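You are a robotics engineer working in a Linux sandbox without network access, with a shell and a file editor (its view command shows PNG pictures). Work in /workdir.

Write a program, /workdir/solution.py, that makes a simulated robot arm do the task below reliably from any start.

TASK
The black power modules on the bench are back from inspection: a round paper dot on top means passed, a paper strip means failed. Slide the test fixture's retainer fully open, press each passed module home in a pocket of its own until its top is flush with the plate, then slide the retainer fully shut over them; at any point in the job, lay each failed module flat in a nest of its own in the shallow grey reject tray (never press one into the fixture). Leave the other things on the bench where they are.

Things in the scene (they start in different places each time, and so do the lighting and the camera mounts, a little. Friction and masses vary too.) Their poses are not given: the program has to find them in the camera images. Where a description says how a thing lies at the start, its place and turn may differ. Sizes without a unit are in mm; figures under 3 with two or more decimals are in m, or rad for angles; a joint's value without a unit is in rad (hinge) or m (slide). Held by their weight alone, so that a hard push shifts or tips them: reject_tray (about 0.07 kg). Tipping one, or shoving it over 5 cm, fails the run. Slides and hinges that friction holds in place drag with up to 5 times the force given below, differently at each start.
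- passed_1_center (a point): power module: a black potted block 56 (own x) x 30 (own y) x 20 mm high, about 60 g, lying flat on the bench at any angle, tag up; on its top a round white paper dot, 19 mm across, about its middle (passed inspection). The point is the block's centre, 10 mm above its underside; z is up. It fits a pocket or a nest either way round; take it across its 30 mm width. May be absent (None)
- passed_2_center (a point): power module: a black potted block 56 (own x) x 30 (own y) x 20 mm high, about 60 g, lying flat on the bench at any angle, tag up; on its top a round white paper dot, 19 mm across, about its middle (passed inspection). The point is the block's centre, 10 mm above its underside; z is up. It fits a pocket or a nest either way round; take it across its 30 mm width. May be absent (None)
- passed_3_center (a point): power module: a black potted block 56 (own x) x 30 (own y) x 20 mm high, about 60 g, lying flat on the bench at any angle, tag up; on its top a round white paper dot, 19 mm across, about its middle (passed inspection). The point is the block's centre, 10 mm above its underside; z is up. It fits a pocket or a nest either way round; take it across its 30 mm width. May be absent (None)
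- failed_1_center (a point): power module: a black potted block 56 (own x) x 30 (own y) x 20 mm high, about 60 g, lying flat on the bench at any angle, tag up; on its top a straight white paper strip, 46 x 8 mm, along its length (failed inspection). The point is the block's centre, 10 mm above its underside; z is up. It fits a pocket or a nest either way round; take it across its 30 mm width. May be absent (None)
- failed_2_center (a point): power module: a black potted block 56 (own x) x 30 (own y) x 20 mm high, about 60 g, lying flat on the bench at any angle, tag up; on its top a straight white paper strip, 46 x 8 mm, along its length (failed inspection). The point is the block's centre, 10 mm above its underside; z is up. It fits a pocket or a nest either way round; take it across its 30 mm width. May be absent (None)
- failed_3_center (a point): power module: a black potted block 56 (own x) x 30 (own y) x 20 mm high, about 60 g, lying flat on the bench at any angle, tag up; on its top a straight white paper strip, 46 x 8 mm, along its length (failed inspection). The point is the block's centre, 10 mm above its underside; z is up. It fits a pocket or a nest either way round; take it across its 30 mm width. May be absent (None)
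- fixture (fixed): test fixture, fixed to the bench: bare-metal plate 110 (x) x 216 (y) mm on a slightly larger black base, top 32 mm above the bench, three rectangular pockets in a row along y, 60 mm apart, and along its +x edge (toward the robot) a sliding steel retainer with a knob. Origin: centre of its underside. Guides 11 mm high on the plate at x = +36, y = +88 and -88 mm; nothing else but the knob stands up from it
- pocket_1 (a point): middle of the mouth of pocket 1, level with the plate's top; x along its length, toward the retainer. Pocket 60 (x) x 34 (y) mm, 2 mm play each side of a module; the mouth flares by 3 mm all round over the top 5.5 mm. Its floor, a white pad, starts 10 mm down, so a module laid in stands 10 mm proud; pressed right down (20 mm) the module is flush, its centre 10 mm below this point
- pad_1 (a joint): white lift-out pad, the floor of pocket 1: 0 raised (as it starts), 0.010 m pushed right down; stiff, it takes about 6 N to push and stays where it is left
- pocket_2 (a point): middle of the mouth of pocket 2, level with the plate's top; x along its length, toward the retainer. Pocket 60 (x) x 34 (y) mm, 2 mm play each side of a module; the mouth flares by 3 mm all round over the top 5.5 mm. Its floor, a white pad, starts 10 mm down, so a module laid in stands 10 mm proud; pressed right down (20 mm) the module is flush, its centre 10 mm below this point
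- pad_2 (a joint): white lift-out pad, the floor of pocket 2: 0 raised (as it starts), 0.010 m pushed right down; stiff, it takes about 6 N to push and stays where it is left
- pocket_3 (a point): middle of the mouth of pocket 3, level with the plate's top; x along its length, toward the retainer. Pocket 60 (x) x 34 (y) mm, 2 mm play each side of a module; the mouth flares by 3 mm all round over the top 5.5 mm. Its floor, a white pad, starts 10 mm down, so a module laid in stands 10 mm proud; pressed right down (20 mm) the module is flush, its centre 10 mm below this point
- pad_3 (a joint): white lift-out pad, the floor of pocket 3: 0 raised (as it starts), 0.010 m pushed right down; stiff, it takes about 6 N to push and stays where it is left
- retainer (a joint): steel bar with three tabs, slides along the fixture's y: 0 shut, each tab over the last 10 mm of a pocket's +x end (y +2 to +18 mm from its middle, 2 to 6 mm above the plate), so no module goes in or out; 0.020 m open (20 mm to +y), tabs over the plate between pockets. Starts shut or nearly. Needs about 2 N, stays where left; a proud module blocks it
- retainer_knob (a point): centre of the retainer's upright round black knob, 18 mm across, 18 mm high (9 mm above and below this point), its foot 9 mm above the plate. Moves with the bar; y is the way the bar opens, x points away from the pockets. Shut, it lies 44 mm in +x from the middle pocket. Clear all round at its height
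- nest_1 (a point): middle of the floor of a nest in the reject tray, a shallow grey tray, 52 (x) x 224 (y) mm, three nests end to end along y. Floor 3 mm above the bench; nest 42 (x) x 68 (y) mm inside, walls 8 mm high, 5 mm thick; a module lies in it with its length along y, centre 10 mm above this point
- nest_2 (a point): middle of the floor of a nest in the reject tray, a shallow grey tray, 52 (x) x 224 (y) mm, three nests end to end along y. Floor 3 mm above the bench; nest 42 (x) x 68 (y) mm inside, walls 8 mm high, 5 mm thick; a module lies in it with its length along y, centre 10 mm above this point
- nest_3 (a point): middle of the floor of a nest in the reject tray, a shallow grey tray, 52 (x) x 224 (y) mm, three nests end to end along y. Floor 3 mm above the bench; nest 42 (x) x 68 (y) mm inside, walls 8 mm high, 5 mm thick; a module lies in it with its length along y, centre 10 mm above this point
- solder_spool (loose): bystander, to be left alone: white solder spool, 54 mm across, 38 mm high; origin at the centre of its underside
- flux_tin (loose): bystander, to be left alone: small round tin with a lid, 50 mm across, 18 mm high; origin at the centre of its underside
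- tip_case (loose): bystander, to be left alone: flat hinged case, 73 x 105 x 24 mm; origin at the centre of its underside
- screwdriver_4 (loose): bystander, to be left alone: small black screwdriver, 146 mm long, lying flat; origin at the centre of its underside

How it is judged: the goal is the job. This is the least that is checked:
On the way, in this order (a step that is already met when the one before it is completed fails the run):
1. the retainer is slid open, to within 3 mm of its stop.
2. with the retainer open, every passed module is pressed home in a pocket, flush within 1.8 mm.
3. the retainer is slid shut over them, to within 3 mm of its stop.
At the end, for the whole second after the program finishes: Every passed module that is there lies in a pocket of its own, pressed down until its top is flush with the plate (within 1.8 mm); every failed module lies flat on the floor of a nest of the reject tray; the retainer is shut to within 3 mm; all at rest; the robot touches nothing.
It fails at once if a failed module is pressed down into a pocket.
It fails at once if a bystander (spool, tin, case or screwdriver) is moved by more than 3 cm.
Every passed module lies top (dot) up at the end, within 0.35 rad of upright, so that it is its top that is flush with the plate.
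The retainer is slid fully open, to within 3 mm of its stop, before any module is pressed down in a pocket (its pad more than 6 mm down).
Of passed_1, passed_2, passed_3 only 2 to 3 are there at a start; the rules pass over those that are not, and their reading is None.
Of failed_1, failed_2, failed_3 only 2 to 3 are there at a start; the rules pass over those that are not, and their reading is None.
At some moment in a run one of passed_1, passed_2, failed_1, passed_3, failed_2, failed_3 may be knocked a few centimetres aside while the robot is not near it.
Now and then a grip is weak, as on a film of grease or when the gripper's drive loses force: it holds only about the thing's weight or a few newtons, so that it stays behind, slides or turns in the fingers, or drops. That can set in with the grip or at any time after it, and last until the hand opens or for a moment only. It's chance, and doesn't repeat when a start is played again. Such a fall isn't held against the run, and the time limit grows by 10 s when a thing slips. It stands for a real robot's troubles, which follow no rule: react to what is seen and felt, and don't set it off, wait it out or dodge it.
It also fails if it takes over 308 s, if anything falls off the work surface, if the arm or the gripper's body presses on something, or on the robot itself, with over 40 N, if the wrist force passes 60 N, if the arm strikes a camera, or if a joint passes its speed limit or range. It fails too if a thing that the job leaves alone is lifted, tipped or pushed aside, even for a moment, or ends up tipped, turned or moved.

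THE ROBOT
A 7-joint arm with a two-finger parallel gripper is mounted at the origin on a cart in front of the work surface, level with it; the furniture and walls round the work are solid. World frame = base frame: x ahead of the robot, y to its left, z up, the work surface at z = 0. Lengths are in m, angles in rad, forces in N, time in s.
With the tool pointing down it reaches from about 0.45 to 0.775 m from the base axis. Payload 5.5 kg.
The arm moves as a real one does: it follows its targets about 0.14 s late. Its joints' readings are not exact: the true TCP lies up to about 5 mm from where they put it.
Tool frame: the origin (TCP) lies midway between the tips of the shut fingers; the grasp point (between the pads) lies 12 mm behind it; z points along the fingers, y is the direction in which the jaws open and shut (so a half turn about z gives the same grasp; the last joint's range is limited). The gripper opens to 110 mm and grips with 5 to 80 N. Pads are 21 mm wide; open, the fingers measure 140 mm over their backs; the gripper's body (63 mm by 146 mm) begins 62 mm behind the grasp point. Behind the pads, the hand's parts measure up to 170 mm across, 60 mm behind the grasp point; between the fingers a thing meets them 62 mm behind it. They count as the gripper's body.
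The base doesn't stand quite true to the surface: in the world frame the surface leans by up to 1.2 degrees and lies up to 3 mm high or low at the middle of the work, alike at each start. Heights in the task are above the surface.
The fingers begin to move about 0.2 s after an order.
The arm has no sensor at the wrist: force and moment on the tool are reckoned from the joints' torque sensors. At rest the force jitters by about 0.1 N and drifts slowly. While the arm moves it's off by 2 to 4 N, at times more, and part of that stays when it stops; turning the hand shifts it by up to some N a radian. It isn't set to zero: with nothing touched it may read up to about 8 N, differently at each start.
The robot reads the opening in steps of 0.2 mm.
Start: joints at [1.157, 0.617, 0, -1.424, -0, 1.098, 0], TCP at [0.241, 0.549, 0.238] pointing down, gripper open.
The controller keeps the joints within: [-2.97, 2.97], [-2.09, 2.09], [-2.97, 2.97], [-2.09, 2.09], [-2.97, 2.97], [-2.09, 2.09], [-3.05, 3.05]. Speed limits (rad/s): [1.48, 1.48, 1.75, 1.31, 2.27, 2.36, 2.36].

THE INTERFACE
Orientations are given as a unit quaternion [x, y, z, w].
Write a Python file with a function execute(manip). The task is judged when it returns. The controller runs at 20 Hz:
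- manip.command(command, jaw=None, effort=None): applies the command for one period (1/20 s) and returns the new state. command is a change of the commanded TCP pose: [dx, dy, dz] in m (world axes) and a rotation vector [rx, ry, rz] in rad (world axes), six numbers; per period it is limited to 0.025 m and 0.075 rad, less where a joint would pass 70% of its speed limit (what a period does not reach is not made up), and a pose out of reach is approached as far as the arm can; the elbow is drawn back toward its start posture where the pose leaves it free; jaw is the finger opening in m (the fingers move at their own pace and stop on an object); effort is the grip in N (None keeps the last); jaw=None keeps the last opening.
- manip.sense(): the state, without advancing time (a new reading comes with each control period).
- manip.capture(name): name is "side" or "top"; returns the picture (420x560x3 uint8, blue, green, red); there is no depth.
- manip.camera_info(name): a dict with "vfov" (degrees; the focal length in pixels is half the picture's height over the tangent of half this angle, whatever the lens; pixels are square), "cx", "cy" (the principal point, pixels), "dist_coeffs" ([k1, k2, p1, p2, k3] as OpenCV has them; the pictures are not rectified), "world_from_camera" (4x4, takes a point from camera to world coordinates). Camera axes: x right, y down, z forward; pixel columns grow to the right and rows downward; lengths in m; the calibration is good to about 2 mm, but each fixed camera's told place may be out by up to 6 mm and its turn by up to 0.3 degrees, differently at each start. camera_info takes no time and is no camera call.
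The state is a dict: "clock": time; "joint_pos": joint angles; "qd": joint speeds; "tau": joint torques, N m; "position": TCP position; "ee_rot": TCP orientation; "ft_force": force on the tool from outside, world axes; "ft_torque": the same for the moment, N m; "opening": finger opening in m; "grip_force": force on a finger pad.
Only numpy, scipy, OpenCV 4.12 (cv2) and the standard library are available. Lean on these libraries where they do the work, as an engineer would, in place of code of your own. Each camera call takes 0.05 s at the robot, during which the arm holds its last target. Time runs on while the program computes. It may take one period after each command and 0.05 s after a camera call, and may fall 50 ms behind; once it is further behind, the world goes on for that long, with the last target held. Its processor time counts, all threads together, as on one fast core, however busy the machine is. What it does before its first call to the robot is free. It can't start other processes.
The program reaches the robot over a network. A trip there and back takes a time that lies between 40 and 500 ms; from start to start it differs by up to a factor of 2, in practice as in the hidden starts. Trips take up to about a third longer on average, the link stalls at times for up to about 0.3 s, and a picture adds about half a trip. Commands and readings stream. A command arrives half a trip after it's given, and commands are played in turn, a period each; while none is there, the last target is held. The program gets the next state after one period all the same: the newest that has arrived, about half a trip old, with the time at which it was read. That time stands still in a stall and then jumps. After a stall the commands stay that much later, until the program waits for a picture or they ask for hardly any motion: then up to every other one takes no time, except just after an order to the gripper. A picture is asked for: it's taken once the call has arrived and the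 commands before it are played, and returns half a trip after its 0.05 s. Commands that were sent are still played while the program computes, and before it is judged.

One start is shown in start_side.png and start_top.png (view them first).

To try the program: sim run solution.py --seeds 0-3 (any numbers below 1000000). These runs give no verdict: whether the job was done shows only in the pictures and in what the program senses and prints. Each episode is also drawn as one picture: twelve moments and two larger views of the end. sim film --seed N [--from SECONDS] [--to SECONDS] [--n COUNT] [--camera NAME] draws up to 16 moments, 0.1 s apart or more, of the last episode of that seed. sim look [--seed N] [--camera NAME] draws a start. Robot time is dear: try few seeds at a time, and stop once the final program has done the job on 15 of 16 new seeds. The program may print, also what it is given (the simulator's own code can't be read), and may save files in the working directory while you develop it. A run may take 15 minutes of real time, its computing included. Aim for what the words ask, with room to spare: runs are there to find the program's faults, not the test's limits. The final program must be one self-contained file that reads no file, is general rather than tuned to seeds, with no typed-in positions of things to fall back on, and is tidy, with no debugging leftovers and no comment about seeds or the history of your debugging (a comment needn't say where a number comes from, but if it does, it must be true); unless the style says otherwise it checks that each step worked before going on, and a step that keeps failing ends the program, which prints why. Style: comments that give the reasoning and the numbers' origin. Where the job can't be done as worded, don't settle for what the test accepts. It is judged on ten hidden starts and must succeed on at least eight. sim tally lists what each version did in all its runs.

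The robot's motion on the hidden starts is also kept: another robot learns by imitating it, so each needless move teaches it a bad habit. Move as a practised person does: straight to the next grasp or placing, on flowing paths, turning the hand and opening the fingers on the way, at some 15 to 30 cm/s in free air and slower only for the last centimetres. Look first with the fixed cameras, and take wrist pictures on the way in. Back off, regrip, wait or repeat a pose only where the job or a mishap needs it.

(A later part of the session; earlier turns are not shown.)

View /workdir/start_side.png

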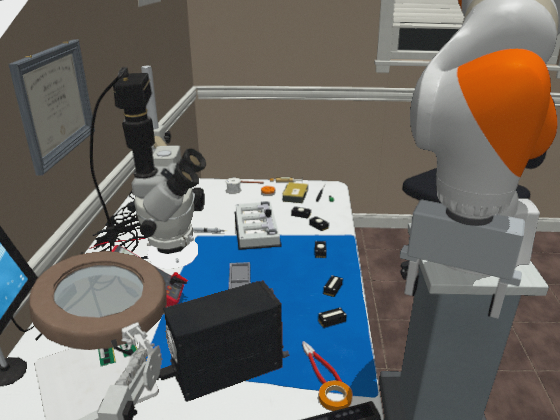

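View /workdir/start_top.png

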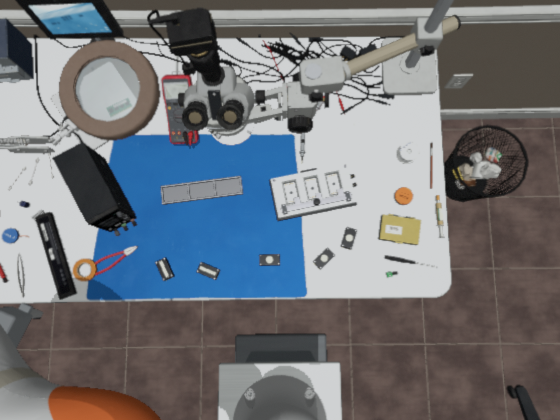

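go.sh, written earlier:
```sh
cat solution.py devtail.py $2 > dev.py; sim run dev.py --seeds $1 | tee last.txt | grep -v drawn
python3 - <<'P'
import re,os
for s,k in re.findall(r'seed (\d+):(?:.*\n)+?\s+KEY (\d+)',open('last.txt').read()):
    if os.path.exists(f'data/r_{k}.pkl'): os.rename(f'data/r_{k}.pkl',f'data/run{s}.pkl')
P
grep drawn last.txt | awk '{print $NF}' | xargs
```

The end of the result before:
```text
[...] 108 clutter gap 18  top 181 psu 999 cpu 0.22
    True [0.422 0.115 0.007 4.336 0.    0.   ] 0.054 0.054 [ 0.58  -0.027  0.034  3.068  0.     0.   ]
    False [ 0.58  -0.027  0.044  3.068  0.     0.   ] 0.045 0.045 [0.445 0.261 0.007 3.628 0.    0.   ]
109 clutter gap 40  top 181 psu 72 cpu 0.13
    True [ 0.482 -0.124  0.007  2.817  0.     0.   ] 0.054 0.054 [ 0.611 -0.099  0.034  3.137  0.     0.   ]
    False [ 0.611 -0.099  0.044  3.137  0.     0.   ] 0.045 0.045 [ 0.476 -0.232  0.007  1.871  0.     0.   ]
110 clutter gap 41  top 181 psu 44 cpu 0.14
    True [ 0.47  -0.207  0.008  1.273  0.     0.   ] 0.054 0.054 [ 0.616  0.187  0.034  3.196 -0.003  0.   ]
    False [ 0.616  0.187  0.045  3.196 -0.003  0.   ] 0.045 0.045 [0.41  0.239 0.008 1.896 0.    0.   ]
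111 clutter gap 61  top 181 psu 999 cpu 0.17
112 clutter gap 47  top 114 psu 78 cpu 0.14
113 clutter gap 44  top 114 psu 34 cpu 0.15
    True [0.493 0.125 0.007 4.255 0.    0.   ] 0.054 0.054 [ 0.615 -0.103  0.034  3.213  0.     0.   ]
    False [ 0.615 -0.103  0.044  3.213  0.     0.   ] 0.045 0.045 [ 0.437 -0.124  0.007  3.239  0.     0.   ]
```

```bash
cd /workdir && sed -n 1,480p solution.py
```

```bash
cd /workdir && sed -n 481,1000p solution.py; cat dry.py; cat go.sh; cat ed.py
```

```text
"""Sort inspected power modules: failed ones into the reject tray, passed ones into the fixture.

The top camera finds everything to about a millimetre relative to everything else, but its
mounting error shifts the whole scene by up to a centimetre, twice what a pocket forgives. The
retainer has to be opened first in any case, so the fingers feel that shift on its knob. After
that each module is one pick and one placing. Pictures are taken while the hand lets go: they
check earlier placings and show a module that has been knocked aside.

Lengths are in m. A flat pose is [x, y, angle]; heights are above the bench mat.
"""
from dataclasses import dataclass
from itertools import product

import cv2
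import numpy as np
from scipy.optimize import least_squares
from scipy.spatial.transform import Rotation
from scipy.special import expit

MM = 1e-3
PERIOD = 0.05

# ---- Sizes from the task description. The fixture's frame is put at its middle pocket. ----
MODULE = np.array([56, 30, 20]) * MM
PLATE_TOP = 32 * MM
PAD_TRAVEL = 10 * MM
PAD_TOP = PLATE_TOP - 10 * MM
POCKETS = np.array([[0, -60], [0, 0], [0, 60]]) * MM
KNOB_X, KNOB_RADIUS, KNOB_TOP = 44 * MM, 9 * MM, PLATE_TOP + 27 * MM
RETAINER_TRAVEL = 20 * MM
TRAY = np.array([52, 224, 11]) * MM
NESTS = np.array([[0, -73], [0, 0], [0, 73]]) * MM  # 68 mm nests and 5 mm walls
NEST_FLOOR = 3 * MM
BYSTANDER_TOP = 38 * MM  # the spool, the tallest of them; every path clears it
BODY, BODY_ABOVE_TIPS = np.array([63, 146]) * MM, 74 * MM
FINGER = np.array([21, 15]) * MM  # pad width; thickness (140 - 110) / 2

# ---- The cell, which is the same at every start. ----
# The mat's height in the arm's own readings, touched with the fingertips at a dozen spots:
# 1.5 mm at x = 0.55, rising 22 mm per m of x, level in y. The bare bench is 2 mm lower.
BENCH_Z, BENCH_X, BENCH_SLOPE = 1.5 * MM, 0.55, 0.022
# The microscope's eyepieces, triangulated from the two cameras, reach to x = 0.70 at the height
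# of the wrist, whose radius is 0.07. In this band of y the wrist has to stay behind WRIST_MAX_X.
WRIST_MAX_X, MICROSCOPE_Y = 0.615, (0.0, 0.29)
# The power supply at the left, triangulated likewise: pose and half size, its knobs included.
SUPPLY, SUPPLY_HALF, SUPPLY_TOP = np.array([0.597, 0.464, 0.507]), np.array([0.101, 0.040]), 0.167
# Link lengths of a KUKA iiwa 14; they reproduce the start pose. HAND is wrist centre to TCP.
SHOULDER, UPPER_ARM, FOREARM, HAND = 0.36, 0.42, 0.40, 0.284
WRIST_MIN_RADIUS = 0.42  # the elbow meets its limit at 0.412
# The controller clips at 70 % of the speed limits and never makes the loss up. Joints 1, 2, 4 and
# 7 are planned at 58 %; joint 1 at 48 %, as it was seen to run a fifth faster when the hand leans.
JOINT_SPEED = np.array([0.48, 0.58, 0.58, 0.58]) * [1.48, 1.48, 1.31, 2.36]

# ---- Handling. ----
TRAVEL_SPEED, TURN_SPEED = 0.28, 1.3
TIP_HEIGHT = 7.5 * MM  # fingertips above a module's underside: it enters a pocket past the flare
TIP_GAP = 1.5 * MM  # the arm gives only 30 to 80 N/mm downward, so the tips never touch down
PICK_OPENING = 46 * MM  # 8 mm to spare on each side
MODULE_GRIP = 15  # N: carries 60 g easily, yet a module that is stopped slips before 40 N
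KNOB_GRIP = 12  # N: the jaws yield at twice this, well over the retainer's 10 N at worst
KNOB_OPENING = 17.5 * MM  # what the gripper reads on the 18 mm knob
MAX_TRIES = 5


class Failure(Exception):
    """The job can't go on; the message says why."""


# =========================================== Geometry ===========================================

def bench_z(xy):
    return BENCH_Z + BENCH_SLOPE * (np.asarray(xy)[..., 0] - BENCH_X)


def rot2(angle):
    c, s = np.cos(angle), np.sin(angle)
    return np.array([[c, -s], [s, c]])


def to_world(pose, local):
    return np.asarray(local) @ rot2(pose[2]).T + pose[:2]


def to_local(pose, xy):
    return (np.asarray(xy)[..., :2] - pose[:2]) @ rot2(pose[2])


def distance(a, b):
    return np.linalg.norm(np.asarray(a)[..., :2] - np.asarray(b)[..., :2], axis=-1)


def half_turn_wrap(angle):
    return (angle + np.pi / 2) % np.pi - np.pi / 2


def has_moved(before, after, shift, turn):
    return distance(before, after) > shift or abs(half_turn_wrap(after[2] - before[2])) > turn


def grid(xs, ys):
    return np.stack(np.meshgrid(xs, ys, indexing="ij"), -1)


def smoothstep(t):
    t = np.clip(t, 0, 1)
    return t * t * (3 - 2 * t)


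def box_gap(p, centre, half):
    """Distance from points p to an axis-parallel rectangle, 0 inside it."""
    return np.linalg.norm(np.maximum(abs(p - centre) - half, 0), axis=-1)


# ============================================ Vision ============================================

class Camera:
    def __init__(self, info):
        self.focal = 210 / np.tan(np.radians(info["vfov"]) / 2)
        self.centre = np.array([info["cx"], info["cy"]])
        self.k1, self.k2, _, _, self.k3 = info["dist_coeffs"]
        mount = np.array(info["world_from_camera"])
        self.axes, self.eye = mount[:3, :3], mount[:3, 3]

    def pixels(self, xy, height):
        world = np.concatenate([xy, (bench_z(xy) + height)[..., None]], -1)
        p = (world - self.eye) @ self.axes
        u = p[..., :2] / p[..., 2:]
        r2 = (u * u).sum(-1, keepdims=True)
        return u * (1 + r2 * (self.k1 + r2 * (self.k2 + r2 * self.k3))) * self.focal + self.centre

    def sample(self, image, xy, height):
        """The image resampled on a grid of bench points at one height: a true-to-scale plan."""
        uv = self.pixels(xy, height).astype(np.float32)
        return cv2.remap(image, uv, None, cv2.INTER_CUBIC, borderMode=cv2.BORDER_REPLICATE)

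    def parallax(self, xy):
        """How far a point at xy seems to move outward per unit of its height."""
        return (xy[:2] - self.eye[:2]) / self.eye[2]


def soft_box(p, half, blur=MM):
    return expit((half[0] - abs(p[..., 0])) / blur) * expit((half[1] - abs(p[..., 1])) / blur)


def soft_disc(p, radius, blur=MM):
    return expit((radius - np.hypot(p[..., 0], p[..., 1])) / blur)


def draw_tag(p, passed):
    return soft_disc(p, 9.5 * MM) if passed else soft_box(p, (23 * MM, 4 * MM))


def draw_fixture(p):
    """The dark marks on the plate: knob, guides, pocket walls and a spot in each pad's middle."""
    dark = soft_disc(p - [KNOB_X - 4 * MM, 0], KNOB_RADIUS)  # its height moves it 4 mm in view
    for pocket in POCKETS:
        q = p - pocket
        walls = soft_box(q, (33 * MM, 20 * MM)) - soft_box(q, (28 * MM, 15 * MM))
        dark += 0.35 * walls * (q[..., 0] < 22 * MM) + 0.6 * soft_disc(q, 3 * MM)
    for y in (-88 * MM, 88 * MM):
        dark += 0.5 * soft_box(p - [KNOB_X - 2 * MM, y], (13 * MM, 6 * MM))
    return -dark


def draw_tray(p):
    """Where the tray has edges. Its shade of grey varies too much to be matched itself."""
    nests = sum(soft_box(p - nest, (18 * MM, 31 * MM)) for nest in NESTS)
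    return soft_box(p, TRAY[:2] / 2 + 2 * MM) - nests


PLAN_STEP = 2.5 * MM  # about one pixel of the top camera
PLAN = grid(0.30 + PLAN_STEP * np.arange(192), -0.45 + PLAN_STEP * np.arange(360))


class Matcher:
    """Normalised correlation of drawn shapes with the plan of the work area, at several angles.

    The shapes' spectra are made before the run starts, when computing is free.
    """

    def __init__(self, drawings, half, degrees):
        self.bank = []
        offsets = grid(*(np.fft.fftfreq(n, 1 / n) * PLAN_STEP for n in PLAN.shape[:2]))
        for angle in np.radians(degrees):
            p = offsets @ rot2(angle)
            mask = (abs(p) <= half).all(-1)
            spectra = []
            for draw in drawings:
                values = draw(p[mask])
                shape = np.zeros(mask.shape, np.float32)
                shape[mask] = (values - values.mean()) / (values.std() * np.sqrt(len(values)))
                spectra.append(cv2.dft(shape))
            self.bank.append((angle, int(mask.sum()), cv2.dft(mask.astype(np.float32)), spectra))

    def match(self, plan, noise):
        """Maps of the best score, its angle and its drawing. Contrast below noise scores low."""
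        def correlate(a, b):
            return cv2.idft(cv2.mulSpectrums(a, b, 0, conjB=True), flags=cv2.DFT_SCALE)

        plan = plan - plan.mean()
        first, second = cv2.dft(plan), cv2.dft(plan * plan)
        best, angles, kinds = np.zeros((3,) + plan.shape, np.float32)
        for angle, count, mask, spectra in self.bank:
            spread = np.sqrt(correlate(second, mask) - correlate(first, mask) ** 2 / count
                             + count * noise ** 2)
            for kind, spectrum in enumerate(spectra):
                score = correlate(first, spectrum) / spread
                better = score > best
                best[better], angles[better], kinds[better] = score[better], angle, kind
        return best, angles, kinds


# The fixture's retainer faces the robot and the tray lies across; both were seen up to 16 degrees
# off that, and twice as much is searched.
FIXTURE_MATCHER = Matcher([draw_fixture], (50 * MM, 100 * MM), np.arange(148, 213, 4))
TRAY_MATCHER = Matcher([draw_tray], TRAY[:2] / 2 + 9 * MM, np.arange(-32, 33, 4))
MODULE_MATCHER = Matcher([lambda p, k=k: draw_tag(p, k) - soft_box(p, MODULE / 2) for k in (0, 1)],
                         MODULE[:2] / 2 + 4 * MM, np.arange(0, 180, 15))


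def peak(score):
    return np.unravel_index(score.argmax(), score.shape)


def lightness(picture):
    """A grey image in which the blue mat, even in shadow, is as light as the bench and the tags."""
    image = picture.astype(np.float32)
    blueness = np.maximum(image[..., 0] - image[..., 2], 0)
    return np.minimum(image.max(2) + 0.6 * blueness, 225)


def find_fixture(camera, picture):
    """Match the whole plate coarsely, then take the pose from the three pads' centre spots."""
    grey = picture.max(2).astype(np.float32)
    score, angles, _ = FIXTURE_MATCHER.match(camera.sample(grey, PLAN, PLATE_TOP), 5)
    i = peak(score)
    coarse = np.r_[PLAN[i], angles[i]]
    window, kernel = (np.arange(-n, n + 1) * 0.25 * MM for n in (52, 24))
    spot = -soft_disc(grid(kernel, kernel), 3 * MM).astype(np.float32)
    spots = []
    for xy in to_world(coarse, POCKETS):
        patch = camera.sample(grey, grid(window, window) + xy, PAD_TOP)
        j = peak(cv2.matchTemplate(patch, spot, cv2.TM_CCOEFF_NORMED))
        spots.append(xy + window[list(j)] - kernel[0])
    row = spots[2] - spots[0]
    pose = np.r_[np.mean(spots, 0), np.arctan2(-row[0], row[1]) % (2 * np.pi)]
    if score[i] < 0.5 or distance(spots, to_world(pose, POCKETS)).max() > 2 * MM:
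        raise Failure("the fixture can't be found in the top picture")
    return pose


def find_tray(camera, picture):
    """Match the empty tray's edges coarsely, then fit its outline."""
    plan = camera.sample(picture.astype(np.float32), PLAN, TRAY[2] / 2)
    slope = np.sqrt((cv2.Sobel(plan, -1, 1, 0) ** 2 + cv2.Sobel(plan, -1, 0, 1) ** 2).mean(2)) / 8
    # Clipped, so that the tray's faint edges count as much as the strong ones of other things.
    score, angles, _ = TRAY_MATCHER.match(np.minimum(slope, 10), 1)
    i = peak(score)
    pose = fit_tray(camera, picture, np.r_[PLAN[i], angles[i]]) if score[i] > 0.45 else None
    if pose is None:
        raise Failure("the reject tray can't be found in the top picture")
    return pose


def fit_tray(camera, picture, pose, reaches=(8 * MM, 8 * MM)):
    """Fit the tray's outline to short scans across its four sides; None if it doesn't fit.

    Each round scans as far to either side of the last estimate as its entry in reaches says.
    """
    image = picture.astype(np.float32)
    for reach in reaches:
        scan = np.arange(-reach, reach + 0.1 * MM, 0.5 * MM)
        on_wall = abs(scan + 3 * MM) < 1.6 * MM
        rows, offsets = [], []
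        for (axis, count), side in product(((0, 20), (1, 6)), (-1, 1)):
            stations = np.linspace(-1, 1, count) * (TRAY[1 - axis] / 2 - 9 * MM)
            local = grid(side * (TRAY[axis] / 2 + scan), stations)
            points = to_world(pose, local[..., ::-1] if axis else local)
            # On a side facing away from the camera the outline is the rim, otherwise the foot.
            away = side * rot2(pose[2])[:, axis] @ camera.parallax(points.mean((0, 1))) > 0
            colours = camera.sample(image, points, TRAY[2] * away)
            ground = colours[-3:].mean(0)
            change = colours - ground
            # On the blue mat only a change of hue counts, which leaves out the tray's shadow.
            hue = ground / np.linalg.norm(ground, axis=1, keepdims=True) * (ground[:, :1] > 1.5 * ground[:, 2:])
            contrast = np.linalg.norm(change - hue * (change * hue).sum(2, keepdims=True), axis=2)
            for station, across in zip(stations, contrast.T):
                # Half the tray's contrast; the wall's bounds it, or a black module would set it.
                level = min(np.median(across[:14]), max(np.median(across[on_wall]), 50)) / 2
                if level > 5:
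                    offsets.append(side * scan[np.nonzero(across > level)[0][-1]])
                    rows.append([0, 1, station, side] if axis else [1, 0, -station, side])
        if len(rows) < 15:
            return None
        rows, offsets = np.array(rows), np.array(offsets)
        # The unknowns are shift, turn, and by how much blur widens the outline.
        fit = least_squares(lambda x: (rows @ x - offsets) / MM, np.zeros(4), lambda x: rows / MM,
                            loss="soft_l1", f_scale=0.5, ftol=1e-3)
        pose = np.r_[to_world(pose, fit.x[:2]), pose[2] + fit.x[2]]
    return pose if np.median(abs(fit.fun)) < 1 else None


def fit_module(camera, grey, pose, passed, base):
    """Refine a module's pose; None if no module with that tag is there.

    The picture is modelled as background, side walls, top, four corner studs (measured in the
    pictures) and the tag, which may be stuck on off centre. Their shades are solved for too.
    """
    points = to_world(pose, grid(np.arange(-33, 34, 2), np.arange(-21, 22, 2)) * MM)
    seen = camera.sample(grey, points, base + MODULE[2]).ravel()
    points = points.reshape(-1, 2)
    foot = camera.parallax(pose) * MODULE[2]
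    scale = np.array([MM, MM, 0.03])

    def solve(x):
        at = pose + x[:3] * scale
        p = to_local(at, points)
        top = soft_box(p, MODULE / 2)
        body = np.maximum(top, soft_box(p + foot @ rot2(at[2]), MODULE / 2))
        layers = np.stack([draw_tag(p - x[3:] * MM, passed), top, body - top,
                           soft_disc(abs(p) - [24.5 * MM, 11.5 * MM], 2.2 * MM),
                           1 - body, (1 - body) * p[:, 0], (1 - body) * p[:, 1]], 1)
        shades = np.linalg.solve(layers.T @ layers + 1e-9 * np.eye(7), layers.T @ seen)
        return np.r_[layers @ shades - seen, 10 * x[3:]], shades

    x = least_squares(lambda x: solve(x)[0], np.zeros(5), method="lm", ftol=3e-3, max_nfev=40).x
    residual, shades = solve(x)
    # In sixty start pictures, modules explained at least 0.88 of the variance and their tags were
    # at least 0.8 times lighter than the top; no look-alike had both 0.8 and 0.4.
    if 1 - residual.var() / seen.var() < 0.8 or shades[0] < 0.4 * shades[1]:
        return None
    return pose + x[:3] * scale


def module_candidates(camera, grey):
    """Rough poses and tags of whatever looks like a module, best first."""
    score, angles, kinds = MODULE_MATCHER.match(camera.sample(grey, PLAN, MODULE[2]), 10)
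    while score.max() > 0.55:
        i = peak(score)
        yield np.r_[PLAN[i], angles[i]], bool(kinds[i])
        cv2.circle(score, (int(i[1]), int(i[0])), int(25 * MM / PLAN_STEP), 0, -1)


def spot_tag(camera, picture, pose, passed, base, reach):
    """Score and offset of the best match for a module's top face within reach of its pose.

    For the side camera, whose slanting view is too coarse to grasp by. Only the top face is
    matched, and in the logarithm of the red channel, so shadows and neighbours hardly count.
    """
    face, window = (np.arange(-n, n + 1) * 2 * MM for n in (15, 15 + round(reach / (2 * MM))))
    p = grid(face, face) @ rot2(pose[2])
    mask = (abs(p) < MODULE[:2] / 2 - 2 * MM).all(-1).astype(np.float32)
    red = np.log(picture[..., 2].astype(np.float32) + 20)
    plan = camera.sample(red, grid(window, window) + pose[:2], base + MODULE[2])
    score = cv2.matchTemplate(plan, draw_tag(p, passed).astype(np.float32), cv2.TM_CCOEFF_NORMED, mask=mask)
    i = peak(np.nan_to_num(score, posinf=0))
    return score[i], window[list(i)] - face[0]


# ============================================ Motion ============================================
# A hand pose is [x, y, height, yaw, lean x, lean y]. The jaws close across the yaw direction;
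# the lean is the angle by which the wrist is tipped that way from above the fingertips.

def hand_pose(xy, height, yaw, lean=(0, 0)):
    return np.r_[xy[:2], height, yaw, lean]


def tcp(pose):
    """Position and orientation of the tool for a hand pose, square to the sloping bench."""
    tip = Rotation.from_rotvec([-pose[5], pose[4] - BENCH_SLOPE, 0])
    return (np.r_[pose[:2], pose[2] + bench_z(pose)],
            tip * Rotation.from_euler("xz", [np.pi, pose[3]]))


def joint_angles(poses):
    """Joints 1, 2, 4 and 7 with the elbow up: good enough to plan speeds and ranges."""
    wrist = poses[..., :2] + HAND * poses[..., 4:]
    radius = np.linalg.norm(wrist, axis=-1)
    rise = poses[..., 2] + HAND * np.cos(np.linalg.norm(poses[..., 4:], axis=-1)) - SHOULDER
    cosine = (radius ** 2 + rise ** 2 - UPPER_ARM ** 2 - FOREARM ** 2) / (2 * UPPER_ARM * FOREARM)
    q4 = np.arccos(np.clip(cosine, -1, 1))
    q2 = np.arctan2(radius, rise) - np.arctan2(FOREARM * np.sin(q4), UPPER_ARM + FOREARM * np.cos(q4))
    q1 = np.arctan2(wrist[..., 1], wrist[..., 0])
    return np.stack([q1, q2, q4, q1 + np.pi - poses[..., 3]], -1)


def roll_margin(poses):
    """What is left of joint 7's range of 3.05, less an allowance for this simple arm model."""
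    return 2.85 - abs(joint_angles(poses)[..., 3]) - 1.5 * np.linalg.norm(poses[..., 4:], axis=-1)


def lean_for(xy):
    """The least lean that keeps the wrist off the microscope and the elbow off its limit."""
    radius = np.hypot(xy[0], xy[1])
    lean = xy[:2] / radius * max(WRIST_MIN_RADIUS + HAND * BENCH_SLOPE - radius, 0) / HAND
    if MICROSCOPE_Y[0] < xy[1] < MICROSCOPE_Y[1]:
        lean[0] -= max(xy[0] - WRIST_MAX_X, 0) / HAND
    return lean


def tip_dip(yaw, lean, opening):
    """How far the lowest fingertip corner lies below the TCP when the hand leans."""
    return abs(lean @ rot2(yaw)) @ [FINGER[0] / 2, opening / 2 + FINGER[1]]


def supply_gap(poses):
    """Gap in plan between the power supply and the lower edge of the hand's body."""
    edge = np.linspace(-1, 1, 15)
    rim = np.concatenate([grid(edge, [-1, 1]).reshape(-1, 2), grid([-1, 1], edge).reshape(-1, 2)]) * BODY / 2
    gaps = [box_gap(to_local(SUPPLY, rim @ rot2(p[3]).T + p[:2] + BODY_ABOVE_TIPS * p[4:]), 0, SUPPLY_HALF).min()
            if p[1] > 0.24 else np.inf for p in np.atleast_2d(poses)]
    return np.array(gaps)


def line(start, end):
    return np.linspace(start, end, 40)


class Arm:
    """Streams hand poses and keeps track of the last one commanded."""

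    def __init__(self, manip):
        self.manip = manip
        self.state = manip.sense()
        self.order = {}
        self.position = np.array(self.state["position"])
        self.rotation = Rotation.from_quat(self.state["ee_rot"])
        heading = self.rotation.apply([1, 0, 0])
        self.pose = hand_pose(self.position, self.height, np.arctan2(heading[1], heading[0]) % (2 * np.pi),
                              (BENCH_SLOPE, 0))

    @property
    def height(self):
        return self.state["position"][2] - bench_z(self.state["position"])

    @property
    def opening(self):
        return self.state["opening"]

    @property
    def force(self):
        return np.array(self.state["ft_force"])

    def jaws(self, opening, effort=None):
        """Send this gripper order along with the next step."""
        self.order = {"jaw": opening, "effort": effort}

    def step(self, pose=None):
        self.pose = self.pose if pose is None else np.array(pose)
        position, rotation = tcp(self.pose)
        change = np.r_[position - self.position, (rotation * self.rotation.inv()).as_rotvec()]
        self.state = self.manip.command(change, **self.order)
        self.position, self.rotation, self.order = position, rotation, {}

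    def lower(self, by):
        self.step(self.pose - [0, 0, by, 0, 0, 0])

    def follow(self, path, end_speed=0.06, each_step=None):
        """Run along a path of hand poses; each_step may cut it short by returning True."""
        moves = np.diff(path, axis=0)
        lengths = np.linalg.norm(moves[:, :3], axis=1)
        done = np.cumsum(lengths) - lengths / 2
        # Speed up at 0.9 m/s^2, and brake so as to cover the last 8 mm at end_speed.
        left = np.maximum(lengths.sum() - done - 8 * MM, 0)
        speed = np.minimum(TRAVEL_SPEED, np.sqrt(np.minimum(0.05 ** 2 + 1.8 * done, end_speed ** 2 + 1.2 * left)))
        times = np.max([lengths / speed, np.linalg.norm(moves[:, 3:], axis=1) / TURN_SPEED,
                        (abs(np.diff(joint_angles(path), axis=0)) / JOINT_SPEED).max(1)], 0)
        times = np.r_[0, np.cumsum(times + 1e-6)]
        ticks = np.linspace(0, times[-1], int(np.ceil(times[-1] / PERIOD)) + 1)
        ticks = np.convolve(np.pad(ticks, 1, mode="edge"), np.ones(3) / 3, "full")[2:-2]
        for t in np.r_[ticks[1:], times[-1]]:
            self.step([np.interp(t, times, column) for column in path.T])
            if each_step and each_step():
                return False
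        return True

    def wait(self, until, limit=2.0):
        """Hold still until a condition is met; False if it isn't within the limit in seconds."""
        for _ in range(int(limit / PERIOD)):
            self.step()
```

```text
            if until():
                return True
        return False

    def resync(self):
        """At rest in free air: take up whatever motion the controller may have clipped."""
        rotation = Rotation.from_quat(self.state["ee_rot"])
        if not self.arrived(1.5 * MM) or (rotation * self.rotation.inv()).magnitude() > 0.02:
            self.position, self.rotation = np.array(self.state["position"]), rotation

    def arrived(self, within):
        return np.linalg.norm(self.state["position"] - self.position) < within

    def work_jaws(self, opening, effort=None):
        """Order the jaws and hold still until they move; returns the force read just before."""
        start, force = self.opening, self.force

        def moving():
            nonlocal force
            if abs(self.opening - start) < 0.5 * MM:
                force = self.force
            return abs(self.opening - start) > 2 * MM

        self.jaws(opening, effort)
        if not self.wait(moving):
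            raise Failure("the fingers don't move")
        return force

    def close(self, effort):
        """Shut the jaws until they stop; returns the force read before they touched anything."""
        force, last = self.work_jaws(0.0, effort), self.state

        def stopped():
            nonlocal last
            before, last = last, self.state
            fresh = last["clock"] > before["clock"]  # a stalled link repeats its reading
            return fresh and abs(last["opening"] - before["opening"]) < 0.5 * MM or self.opening < 3 * MM

        self.wait(stopped)
        return force

    def hides(self, camera, xy):
        """Whether the arm may be between the camera and a module at xy."""
        q1, q2 = self.state["joint_pos"][:2]
        shoulder = np.array([0, 0, SHOULDER])
        elbow = shoulder + UPPER_ARM * np.array([np.sin(q2) * np.cos(q1), np.sin(q2) * np.sin(q1), np.cos(q2)])
        up = self.rotation.apply([0, 0, -1])
        chain = [shoulder, elbow, self.position + HAND * up, self.position + 0.08 * up]
        points = np.concatenate([np.linspace(a, b, 10) for a, b in zip(chain, chain[1:])])
        ray = np.r_[xy[:2], 0] - camera.eye
        gaps = np.linalg.norm(np.cross(points - camera.eye, ray / np.linalg.norm(ray)), axis=1)
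        return gaps.min() < 0.12  # links up to 0.09 in radius, and half a module


# ============================================ Scene =============================================

@dataclass(eq=False)
class Module:
    pose: np.ndarray
    passed: bool
    base: float = 0.0  # height of its underside
    sure: bool = True  # the pictures agree that it is at this pose
    placed: bool = False  # laid in a nest or pressed home
    side_view: np.ndarray = None  # its pose as the side camera sees it
    askew: bool = False  # felt to rest on the rim of its slot, which pictures can hardly show
    tries: int = 0


class Scene:
    """What lies where, kept up to date from the two cameras."""

    def __init__(self, manip, arm):
        self.manip, self.arm = manip, arm
        self.top, self.side = (Camera(manip.camera_info(name)) for name in ("top", "side"))
        picture, side_picture = manip.capture("top"), manip.capture("side")
        self.fixture = find_fixture(self.top, picture)
        self.tray = find_tray(self.top, picture)
        self.knob_y = 0.0
        self.modules = []
        for module in self.new_modules(lightness(picture)):
            if module.base == 0:
                self.note_side_view(module, side_picture)
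                self.modules.append(module)
        counts = [sum(m.passed == kind for m in self.modules) for kind in (True, False)]
        print("found %d passed and %d failed modules" % tuple(counts))
        if not all(2 <= n <= 3 for n in counts):
            raise Failure("there should be 2 or 3 modules of each kind")

    def shift(self, offset):
        """Move everything the top camera has measured, and will measure, into the arm's frame."""
        for point in [self.top.eye, self.fixture, self.tray] + [m.pose for m in self.modules]:
            point[:2] += offset

    def height_near(self, xy, radius=0.0, ignore=None):
        """Height of the tallest known thing within a radius of each point."""
        f, t = to_local(self.fixture, xy), to_local(self.tray, xy)
        parts = [(box_gap(f, [8 * MM, 0], [58 * MM, 111 * MM]), PLATE_TOP),
                 (box_gap(f, [38 * MM, 0], [18 * MM, 105 * MM]), PLATE_TOP + 6 * MM),  # bar and tabs
                 (box_gap(abs(f), [KNOB_X, 88 * MM], [14 * MM, 7 * MM]) + (f[..., 0] < 0), PLATE_TOP + 11 * MM),
                 (distance(f, [KNOB_X, self.knob_y]) - KNOB_RADIUS, KNOB_TOP),
                 (box_gap(t, 0, TRAY[:2] / 2), TRAY[2])]
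        parts += [(box_gap(to_local(m.pose, xy), 0, MODULE[:2] / 2), m.base + MODULE[2])
                  for m in self.modules if m is not ignore]
        return np.max([np.where(gap <= radius, height, 0) for gap, height in parts], 0)

    def base_at(self, xy):
        """Height of the underside of a module lying at xy, to within 5 mm on the fixture."""
        if box_gap(to_local(self.fixture, xy), [8 * MM, 0], [58 * MM, 111 * MM]) == 0:
            return PLATE_TOP - 5 * MM
        return NEST_FLOOR if box_gap(to_local(self.tray, xy), 0, TRAY[:2] / 2) == 0 else 0.0

    def slots(self, module):
        """Poses of the pockets or nests for a module, its length along the pose's x."""
        frame, slots, turn = (self.fixture, POCKETS, 0) if module.passed else (self.tray, NESTS, np.pi / 2)
        return [np.r_[xy, frame[2] + turn] for xy in to_world(frame, slots)]

    def slot_holding(self, module):
        """The slot that the module lies in, or None.

        The play, 2 mm in a pocket and 6 in a nest, gets an allowance for the fit. Along a nest it
        is cut to 5 mm instead: a module with one end up on a wall tips its top back over the nest.
        """
        corners = to_world(module.pose, grid([-1, 1], [-1, 1]) * MODULE[:2] / 2)
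        inside = MODULE[:2] / 2 + np.array([3.5, 3.5] if module.passed else [5, 7]) * MM
        slots = [] if module.askew else self.slots(module)
        return next((slot for slot in slots if (abs(to_local(slot, corners)) < inside).all()), None)

    def is_free(self, slot, module):
        outline = to_world(slot, grid(np.linspace(-1, 1, 5), np.linspace(-1, 1, 3)) * MODULE[:2] / 2)
        return all(box_gap(to_local(m.pose, outline), 0, MODULE[:2] / 2).min() > 3 * MM
                   for m in self.modules if m is not module and (m.sure or m.placed))

    def new_modules(self, grey):
        """Modules in a top picture other than those already accounted for."""
        found = []
        for pose, passed in module_candidates(self.top, grey):
            known = found + [m for m in self.modules if m.sure or m.placed]
            if any(distance(pose, m.pose) < 20 * MM for m in known):
                continue
            base = self.base_at(pose)
            pose[:2] -= self.top.parallax(pose) * base
            pose = fit_module(self.top, grey, pose, passed, base)
            if pose is not None:
                found.append(Module(pose, passed, base))
        return found

    def note_side_view(self, module, picture):
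        """Remember where the side camera, with its own offset, sees a module; if it does."""
        module.side_view = None
        if picture is not None:
            score, offset = spot_tag(self.side, picture, module.pose, module.passed, module.base, 32 * MM)
            if score > 0.65:  # a module in view scores 0.7 to 0.95, an empty spot under 0.55
                module.side_view = module.pose + np.r_[offset, 0]

    def unmoved_from_side(self, module, picture):
        score, offset = spot_tag(self.side, picture, module.side_view, module.passed, module.base, 10 * MM)
        return score > 0.57 and np.linalg.norm(offset) < 5 * MM

    def look(self):
        """Check each module that isn't pressed home, from the side where the arm hides it."""
        picture = self.manip.capture("top")
        side_picture = None if all(m.placed for m in self.modules) else self.manip.capture("side")
        grey = lightness(picture)
        self.follow_tray(picture)
        for m in self.modules:
            if m.passed and m.placed:
                continue
            hidden = self.arm.hides(self.top, m.pose)
            pose = None if hidden else fit_module(self.top, grey, m.pose, m.passed, m.base)
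            if pose is not None:
                # The first picture, clear of the arm's shadow, is kept unless the module has moved.
                if not m.sure or has_moved(m.pose, pose, 2.5 * MM, 0.08):
                    self.update(m, pose, side_picture)
            elif not m.placed and m.side_view is not None:
                m.sure = self.unmoved_from_side(m, side_picture)
            elif not hidden:
                m.sure = m.placed = False
        if any(not m.sure and not m.placed for m in self.modules):
            for new in self.new_modules(grey):
                lost = [m for m in self.modules if not m.sure and m.passed == new.passed]
                if lost:
                    self.update(min(lost, key=lambda m: (m.placed, distance(m.pose, new.pose))),
                                new.pose, side_picture)

    def follow_tray(self, picture):
        """A knock on a reject in its nest moves the light tray as well."""
        if any(self.arm.hides(self.top, xy) for xy in to_world(self.tray, 1.2 * NESTS)):
            return
        tray = fit_tray(self.top, picture, self.tray, [8 * MM])
        if tray is not None and not has_moved(self.tray, tray, 2 * MM, 0.02):
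            return
        tray = fit_tray(self.top, picture, self.tray, np.array([22, 14, 8, 8]) * MM)
        if tray is not None and has_moved(self.tray, tray, 2 * MM, 0.02):
            self.tray = tray
            for m in self.modules:  # the rejects in it have to be seen afresh
                m.sure = m.sure and (m.passed or not m.placed)

    def update(self, module, pose, side_picture):
        module.pose, module.base, module.sure = pose, self.base_at(pose), True
        module.placed = not module.passed and self.slot_holding(module) is not None
        self.note_side_view(module, side_picture)


# ============================================= Job ==============================================

@dataclass
class Transfer:
    module: Module
    slot: np.ndarray
    pick: np.ndarray
    place: np.ndarray
    opening: float
    cost: float


class Job:
    def __init__(self, manip):
        self.arm = Arm(manip)
        self.scene = Scene(manip, self.arm)

    def run(self):
        self.open_retainer()
        self.sort_modules()
        self.shut_retainer()
        while True:
            self.arm.follow(line(self.arm.pose, self.arm.pose + [0, 0, 0.05, 0, 0, 0]), end_speed=0.1)
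            self.scene.look()
            if all(m.placed and m.sure for m in self.scene.modules):
                return
            self.sort_modules()  # a reject has been knocked out of its nest

    # ---- Paths ----

    def arch(self, goal, carried=None):
        """A path straight up, over in one low curve, and straight down to the goal.

        It is kept low so that a module that slips has little way to fall. The hand turns only
        in the curve, where it is clear of everything.
        """
        start = self.arm.pose
        radius = 40 * MM if carried else 45 * MM  # a module or the open fingers, and a margin
        margin = 7 * MM + (TIP_HEIGHT + 2 * MM if carried else 0)

        def floor(poses, extra):
            things = np.maximum(self.scene.height_near(poses, radius + extra, carried), BYSTANDER_TOP) + margin
            over_supply = SUPPLY_TOP - BODY_ABOVE_TIPS + 20 * MM  # room for the hand to lean
            return np.maximum(things, over_supply * (supply_gap(poses) < 12 * MM + extra))

        t = np.linspace(0, 1, 101)
        across = smoothstep(t)[:, None]
        curve = start + across * (goal - start)
        # Bow the path outward where the straight line would fold the elbow to its limit.
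        reach = np.linalg.norm(curve[:, :2] + HAND * curve[:, 4:], axis=1, keepdims=True)
        bow = 4 * across * (1 - across)
        short = (min(0.44, reach[0, 0], reach[-1, 0]) - reach[1:-1]) / bow[1:-1]
        curve[:, :2] *= 1 + max(short.max(), 0) * bow / reach
        # The height is a cubic Bezier curve whose two inner points are just high enough.
        first, last = (max(p[2], floor(p[None], 15 * MM)[0]) for p in (start, goal))
        ends, inner = first * (1 - t) ** 3 + last * t ** 3, 3 * t * (1 - t)
        crest = max(((floor(curve, 0) - ends)[1:-1] / inner[1:-1]).max(),
                    min(first, last) + 0.15 * distance(start, goal), max(first, last) * 0.75)
        curve[:, 2] = ends + crest * inner
        return np.concatenate([line(start, curve[0]), curve[1:-1], line(curve[-1], goal)])

    def move(self, goal, opening=None, end_speed=0.06):
        """Take the empty hand to a pose, setting the jaws once they are clear of things."""
        arm = self.arm
        start = arm.pose

        def set_jaws():
            nonlocal opening
            if opening is not None and distance(arm.pose, start) > 0:
                arm.jaws(opening)
                opening = None

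        arm.follow(self.arch(goal), end_speed, set_jaws)

    def least_turn(self, pose):
        """Of the hand poses half a turn apart, the nearest that joint 7 can reach."""
        options = [pose + [0, 0, 0, n * np.pi, 0, 0] for n in range(-2, 3)]
        return min((p for p in options if roll_margin(p) > 0), key=lambda p: abs(p[3] - self.arm.pose[3]))

    # ---- The retainer ----

    def knob_pose(self, y, yaw):
        xy = to_world(self.scene.fixture, [KNOB_X, y])
        return hand_pose(xy, KNOB_TOP - 14 * MM, yaw, lean_for(xy))  # tips 4 mm above its foot

    def feel_knob(self, axis, free_force):
        """The knob's coordinate along the jaws, in the fixture's frame, and its push on the hand.

        The jaws move together, so a knob that can't give way stops them as soon as one pad
        touches. It is then off centre by half the excess opening, to the side that it pushes to.
        """
        arm, fixture = self.arm, self.scene.fixture
        push = (arm.force - free_force)[:2] @ rot2(fixture[2])[:, axis]
        off_centre = max(arm.opening - KNOB_OPENING, 0) / 2
        return to_local(fixture, arm.state["position"])[axis] + np.sign(push) * off_centre, push

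    def gripping_knob(self):
        return self.arm.opening > 12 * MM and self.arm.state["grip_force"] > 0.5 * KNOB_GRIP

    def shift_scene(self, axis, offset):
        if abs(offset) > 18 * MM:  # 6 mm and 0.3 degrees of the camera, 5 mm of the arm
            raise Failure("the knob was felt %.0f mm from where it was seen" % (offset / MM))
        self.scene.shift(rot2(self.scene.fixture[2])[:, axis] * offset)

    def slide_knob(self, limit):
        """Grip the knob, jaws along the slide, and take it toward y = limit; returns where it stops.

        At the stop the jaws are prised open at twice their grip, which caps the force however
        late the news of it arrives.
        """
        arm, fixture = self.arm, self.scene.fixture
        y = to_local(fixture, arm.pose)[1]
        way = np.sign(limit - y)

        def stopped():
            return arm.opening > KNOB_OPENING + MM and way * self.feel_knob(1, free)[1] < -1.3 * KNOB_GRIP

        for _ in range(MAX_TRIES):
            free = arm.close(KNOB_GRIP)
            while way * (limit - y) > 0 and self.gripping_knob() and not stopped():
                y += way * 0.02 * PERIOD
                arm.step(self.knob_pose(y, arm.pose[3]))
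            if arm.wait(lambda: stopped() and self.gripping_knob(), 0.7):
                return self.feel_knob(1, free)[0]
            print("the retainer's stop wasn't felt: gripping the knob afresh")
            y = self.feel_knob(1, free)[0]
            arm.work_jaws(arm.opening + 20 * MM)
            arm.follow(line(arm.pose, self.knob_pose(y, arm.pose[3])))
        raise Failure("the retainer can't be slid to its stop")

    def open_retainer(self):
        """Open the retainer, and measure the top camera's offset on its knob.

        Flat pads only feel along the jaws, so it takes two grips: a pinch across the slide gives
        x, and the stop at the end of the slide gives y. The jaws are open for the quarter turn
        in between, because an off-centre knob would jam on the edge of a pad.
        """
        arm, scene = self.arm, self.scene
        wide = 54 * MM  # passes the knob with the camera 18 mm off
        self.move(self.least_turn(self.knob_pose(0, scene.fixture[2] + np.pi / 2)), wide)
        for _ in range(MAX_TRIES):
            x = self.feel_knob(0, arm.close(KNOB_GRIP))[0]
            felt = self.gripping_knob()
            arm.work_jaws(wide)
            if felt:
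                break
            arm.wait(lambda: arm.opening > wide - 5 * MM)
        else:
            raise Failure("the fingers get no grip on the retainer's knob")
        self.shift_scene(0, x - KNOB_X)
        arm.follow(line(arm.pose, self.knob_pose(0, scene.fixture[2])))
        y = self.slide_knob(RETAINER_TRAVEL + 22 * MM)
        self.shift_scene(1, y - RETAINER_TRAVEL)
        scene.knob_y = RETAINER_TRAVEL
        print("retainer open; the camera was off by %.1f, %.1f mm" % ((x - KNOB_X) / MM, (y - RETAINER_TRAVEL) / MM))
        arm.jaws(max(PICK_OPENING, arm.opening + 20 * MM))
        arm.step()
        scene.look()
        if not arm.wait(lambda: not self.gripping_knob()):
            raise Failure("the fingers don't let go of the knob")

    def shut_retainer(self):
        self.move(self.least_turn(self.knob_pose(RETAINER_TRAVEL, self.scene.fixture[2])), 36 * MM)
        y = self.scene.knob_y = self.slide_knob(-4 * MM)
        self.arm.work_jaws(40 * MM)
        if y > 2 * MM:
            raise Failure("the retainer is blocked %.1f mm short of shut" % (y / MM))
        print("retainer shut, %.1f mm from where its stop should be" % (y / MM))

    # ---- The modules ----

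    def sort_modules(self):
        """Move modules until all are placed and each reject has been seen in its nest."""
        blind = 0
        while pending := [m for m in self.scene.modules if not (m.placed and m.sure)]:
            seated = [m for m in pending if m.passed and m.sure and self.scene.slot_holding(m) is not None]
            transfers = [t for m in pending if m.sure for t in self.transfers(m)]
            unseen = [m for m in pending if not m.sure]
            if seated:
                self.press_fallen(seated[0])
            elif transfers:
                blind = 0
                self.carry_out(min(transfers, key=lambda t: t.cost))
            elif self.scene.knob_y > 10 * MM and all(m.placed for m in pending):
                return  # the picture taken at the knob will show the tray
            elif unseen and blind < 3:
                self.step_aside(unseen[0].pose, blind)
                blind += 1
            else:
                raise Failure("a module can't be found tag up" if unseen else "a module can't be grasped")

    def step_aside(self, xy, attempt=0):
        """Swing the arm out of the top camera's line to xy and look; further on later attempts."""
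        arm = self.arm
        spot, now = np.arctan2(xy[1], xy[0]), np.arctan2(arm.pose[1], arm.pose[0])
        options = [a for a in (spot - 0.6, spot + 0.6) if abs(a) < 0.95]
        bearing = min(options, key=lambda a: abs(a - now))
        if attempt:
            bearing = np.sign(now) * (1.0 if attempt == 1 else -1.0)
        yaw = np.clip(arm.pose[3], bearing + np.pi - 2.5, bearing + np.pi + 2.5)
        goal = hand_pose(0.45 * rot2(bearing)[:, 0], 0.08, yaw)
        self.move(goal, opening=PICK_OPENING, end_speed=0.15)
        arm.wait(lambda: arm.arrived(0.02))
        self.scene.look()

    def finger_room(self, module):
        """Grasp point along a module and opening with least in the fingers' way, and its height."""
        best = None
        for opening, along in product((PICK_OPENING, 38 * MM), (0, -8 * MM, 8 * MM)):
            across = opening / 2 + np.linspace(0, FINGER[1], 3)
            tips = grid(along + np.linspace(-1, 1, 3) * FINGER[0] / 2, np.r_[-across, across])
            below = self.scene.height_near(to_world(module.pose, tips), 3 * MM, module).max()
            if best is None or below < best[2] > module.base + TIP_HEIGHT + 2 * MM:
                best = along, opening, below
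        return best

    def transfers(self, module):
        """The ways to take a module to a free slot, costed roughly in seconds."""
        arm, scene = self.arm, self.scene
        if module.passed and scene.knob_y < 10 * MM:
            return
        # A module knocked out of sight could lie where a finger would come down.
        if any(not (m.sure or m.placed) and distance(m.pose, module.pose) < 0.12 for m in scene.modules):
            return
        along, opening, below = self.finger_room(module)
        height = max(module.base + TIP_HEIGHT, below + TIP_GAP)
        if height > module.base + MODULE[2] - 5 * MM:
            return
        spot, length = to_world(module.pose, [along, 0]), rot2(module.pose[2])[:, 0]
        # The hand may pitch about its jaw axis. A module picked and placed with the same pitch
        # stays level, which is how the hand keeps off the power supply and the microscope.
        picks = {}
        for pitch in np.arange(-5, 6) * 0.08:
            lean = pitch * length + lean_for(spot + HAND * pitch * length)
            dip = tip_dip(module.pose[2], lean, opening)
            pick = hand_pose(spot, max(height, below + TIP_GAP + dip), module.pose[2], lean)
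            if supply_gap(pick)[0] > 5 * MM:
                picks[pitch] = pick
        pitches = sorted(picks, key=abs)[:7]
        for slot in [s for s in scene.slots(module) if scene.is_free(s, module)]:
            for pitch, j in product(pitches, (-1, 0, 1)):
                turn = half_turn_wrap(slot[2] - module.pose[2]) + j * np.pi
                if abs(turn) > np.pi:
                    continue
                turned = rot2(turn) @ length
                xy = slot[:2] + along * turned
                # Any lean needed beyond the pitch tilts the module, which a nest forgives.
                tilt = lean_for(xy + HAND * pitch * turned)
                lean = pitch * turned + tilt
                # In a nest 1 mm higher, so that the module never touches the floor while held.
                rim = PLATE_TOP if module.passed else TRAY[2] + MM
                yaw = module.pose[2] + turn
                place = hand_pose(xy, rim + TIP_GAP + tip_dip(yaw, lean, MODULE[1]), yaw, lean)
                if supply_gap(place)[0] < 5 * MM:
                    continue
                # A tilted module is held a little higher up, which leaves it less of a drop.
                pick = picks[pitch] + [0, 0, min(np.linalg.norm(tilt) * MODULE[1] / 2, 2.5 * MM), 0, 0, 0]
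                awkward = (4 * abs(pitch) + 15 * np.linalg.norm(pick[4:] - pitch * length)
                           + (15 if module.passed else 8) * np.linalg.norm(tilt))
                # Rejects go first, so that the job ends at the fixture; but a hemmed-in module
                # waits for its neighbour, and one lying on the fixture or tray is cleared at once.
                order = 10 * module.passed + 20 * ((along, opening) != (0, PICK_OPENING)) - 50 * (module.base > 0)
                spins = np.outer(np.arange(-2, 3), [0, 0, 0, np.pi, 0, 0])
                picks_spun, places_spun = pick + spins, place + spins
                margin = np.minimum(roll_margin(picks_spun), roll_margin(places_spun))
                cost = (np.maximum(distance(arm.pose, pick) / TRAVEL_SPEED, abs(picks_spun[:, 3] - arm.pose[3]) / TURN_SPEED)
                        + max(distance(pick, place) / TRAVEL_SPEED, abs(turn) / TURN_SPEED)
                        - 0.2 * roll_margin(places_spun) + awkward + order)
                for i in np.flatnonzero(margin > 0):
                    yield Transfer(module, slot, picks_spun[i], places_spun[i], opening, cost[i])

    def holding(self):
        return 27 * MM < self.arm.opening < 36 * MM  # 36 across the corners of one propped on a wall

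    @staticmethod
    def count_try(module):
        module.tries += 1
        if module.tries > MAX_TRIES:
            raise Failure("the same module has gone wrong %d times" % MAX_TRIES)

    def carry_out(self, transfer):
        arm, module, place = self.arm, transfer.module, transfer.place
        self.count_try(module)
        module.askew = False
        self.move(transfer.pick, transfer.opening)
        arm.close(MODULE_GRIP)
        arm.resync()
        if not self.holding():
            return self.recover(module, "the jaws closed to %.1f mm" % (arm.opening / MM))
        if not arm.follow(self.arch(place, carried=module), 0.04, lambda: not self.holding()):
            # The jaws shut as the tips clear the top of a module that has stayed on the bench.
            stayed = distance(arm.state["position"], transfer.pick) < 3 * MM and arm.height < transfer.pick[2] + 25 * MM
            if stayed and module.tries == 1:
                return print("the module stayed behind: taking it again")
            return self.recover(module, "the module slipped out")
        module.pose, module.side_view = transfer.slot, None
        held = arm.work_jaws(40 * MM if module.passed else PICK_OPENING)
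        if module.passed:
            arm.follow(line(arm.pose, self.gauge_pose(transfer.slot, place[3])))
            return self.press_home(module)
        # Letting go of a module that hangs free takes 0.6 N off the hand; one that bears on a
        # wall was pushing the hand up by several newtons.
        arm.step()
        print("   DBG support %.1f" % (held[2] - arm.force[2]))
        module.askew = bool(held[2] - arm.force[2] > 2.5)
        module.base, module.sure, module.placed = NEST_FLOOR, False, True
        arm.resync()
        self.scene.look()

    def recover(self, module, what):
        """Find a module again after a mishap; it is most likely where it was or under the hand."""
        print(what + ": looking for it")
        arm, spot = self.arm, np.array(self.arm.state["position"][:2])
        module.sure = module.placed = False
        if arm.opening > 27 * MM or arm.state["grip_force"] > 1:
            opening = max(arm.opening + 8 * MM, 40 * MM)
            arm.jaws(opening)
from util import *; import solution as S,glob,io,contextlib,time
np.set_printoptions(precision=3,suppress=True)
d=load(8); ref=d['top'][0]; orb=cv2.SIFT_create(); k0,d0=orb.detectAndCompute(ref,None)
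class M:
    def __init__(s,im): s.im=im
    def camera_info(s,n): return d[n+'_i']
    def capture(s,n): return s.im if n=='top' else d['side'][0]
    def sense(s): return d['s']
for f in sorted(glob.glob('looks/*.png')):
    im=cv2.imread(f); k,dd=orb.detectAndCompute(im,None); ms=[a for a,b in cv2.BFMatcher().knnMatch(dd,d0,2) if a.distance<.7*b.distance]
    H,_=cv2.estimateAffine2D(np.float32([k[m.queryIdx].pt for m in ms]),np.float32([k0[m.trainIdx].pt for m in ms]),ransacReprojThreshold=2)
    im=cv2.warpAffine(im,H,(560,420),flags=cv2.INTER_LANCZOS4)
    with contextlib.redirect_stdout(io.StringIO()): j=S.Job(M(im))
    sc=j.scene; P=sc.top.sample(im,S.PLAN,.02).astype(int); cl=((P[...,2]-P[...,0]>45)|((P.max(2)<90)&(P[...,0]-P[...,2]<15)))&(sc.height_near(S.PLAN,.009)==0)
    cl=cv2.morphologyEx(cl.astype('u1'),cv2.MORPH_OPEN,np.ones((2,2)))>0; C=S.PLAN[cl]
    gap=min(min(S.box_gap(S.to_local(m.pose,C),0,[.0105,.038]).min() for m in sc.modules),1)
    o=[]; hs=[]; gs=[]
    def go(goal,c=None):
        p=j.arch(goal,c); hs.append(p[:,2].max()); low=p[p[:,2]<.1]; gs.append(S.supply_gap(low).min()); j.arm.pose=goal
    go(j.least_turn(j.knob_pose(0,sc.fixture[2]+np.pi/2))); hs.pop(); j.arm.pose=j.knob_pose(.025,sc.fixture[2]); sc.knob_y=.02; tm=0
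    while (pend:=[m for m in sc.modules if not m.placed]):
        t0=time.process_time(); T=[t for m in pend for t in j.transfers(m)]; tm=max(tm,time.process_time()-t0)
        if not T: o.append('STUCK'); break
        t=min(T,key=lambda t:t.cost); go(t.pick); go(t.place,t.module); m=t.module
        if t.opening<.04 or S.distance(t.pick,m.pose)>.001 or t.pick[2]>.0101: o.append('tight(%.0f,%.0f,%.0f)'%(t.opening*1e3,S.distance(t.pick,m.pose)*1e3,t.pick[2]*1e3))
        if np.linalg.norm(t.place[4:])>.1: o.append('%s lean %.2f/%.2f'%('FP'[m.passed],np.linalg.norm(t.pick[4:]),np.linalg.norm(t.place[4:])))
        m.pose=t.slot; m.placed=True; m.base=.012 if m.passed else .003
        if m.passed: j.arm.pose=j.gauge_pose(t.slot,t.place[3])
    print(f[6:9],'clutter gap %.0f  top %.0f psu %.0f cpu %.2f'%(gap*1e3,max(hs)*1e3,min(min(gs),.999)*1e3,tm),*o)
cat solution.py devtail.py $2 > dev.py; sim run dev.py --seeds $1 | tee last.txt | grep -v drawn
python3 - <<'P'
import re,os
for s,k in re.findall(r'seed (\d+):(?:.*\n)+?\s+KEY (\d+)',open('last.txt').read()):
    if os.path.exists(f'data/r_{k}.pkl'): os.rename(f'data/r_{k}.pkl',f'data/run{s}.pkl')
P
grep drawn last.txt | awk '{print $NF}' | xargs
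s=open('solution.py').read()
def between(a,b,new):
    global s
    i=s.index(a); j=s.index(b,i); s=s[:i]+new+s[j:]
def rep(a,b):
    global s
    assert s.count(a)==1,(a,s.count(a)); s=s.replace(a,b)
def save(): open('solution.py','w').write(s)
```

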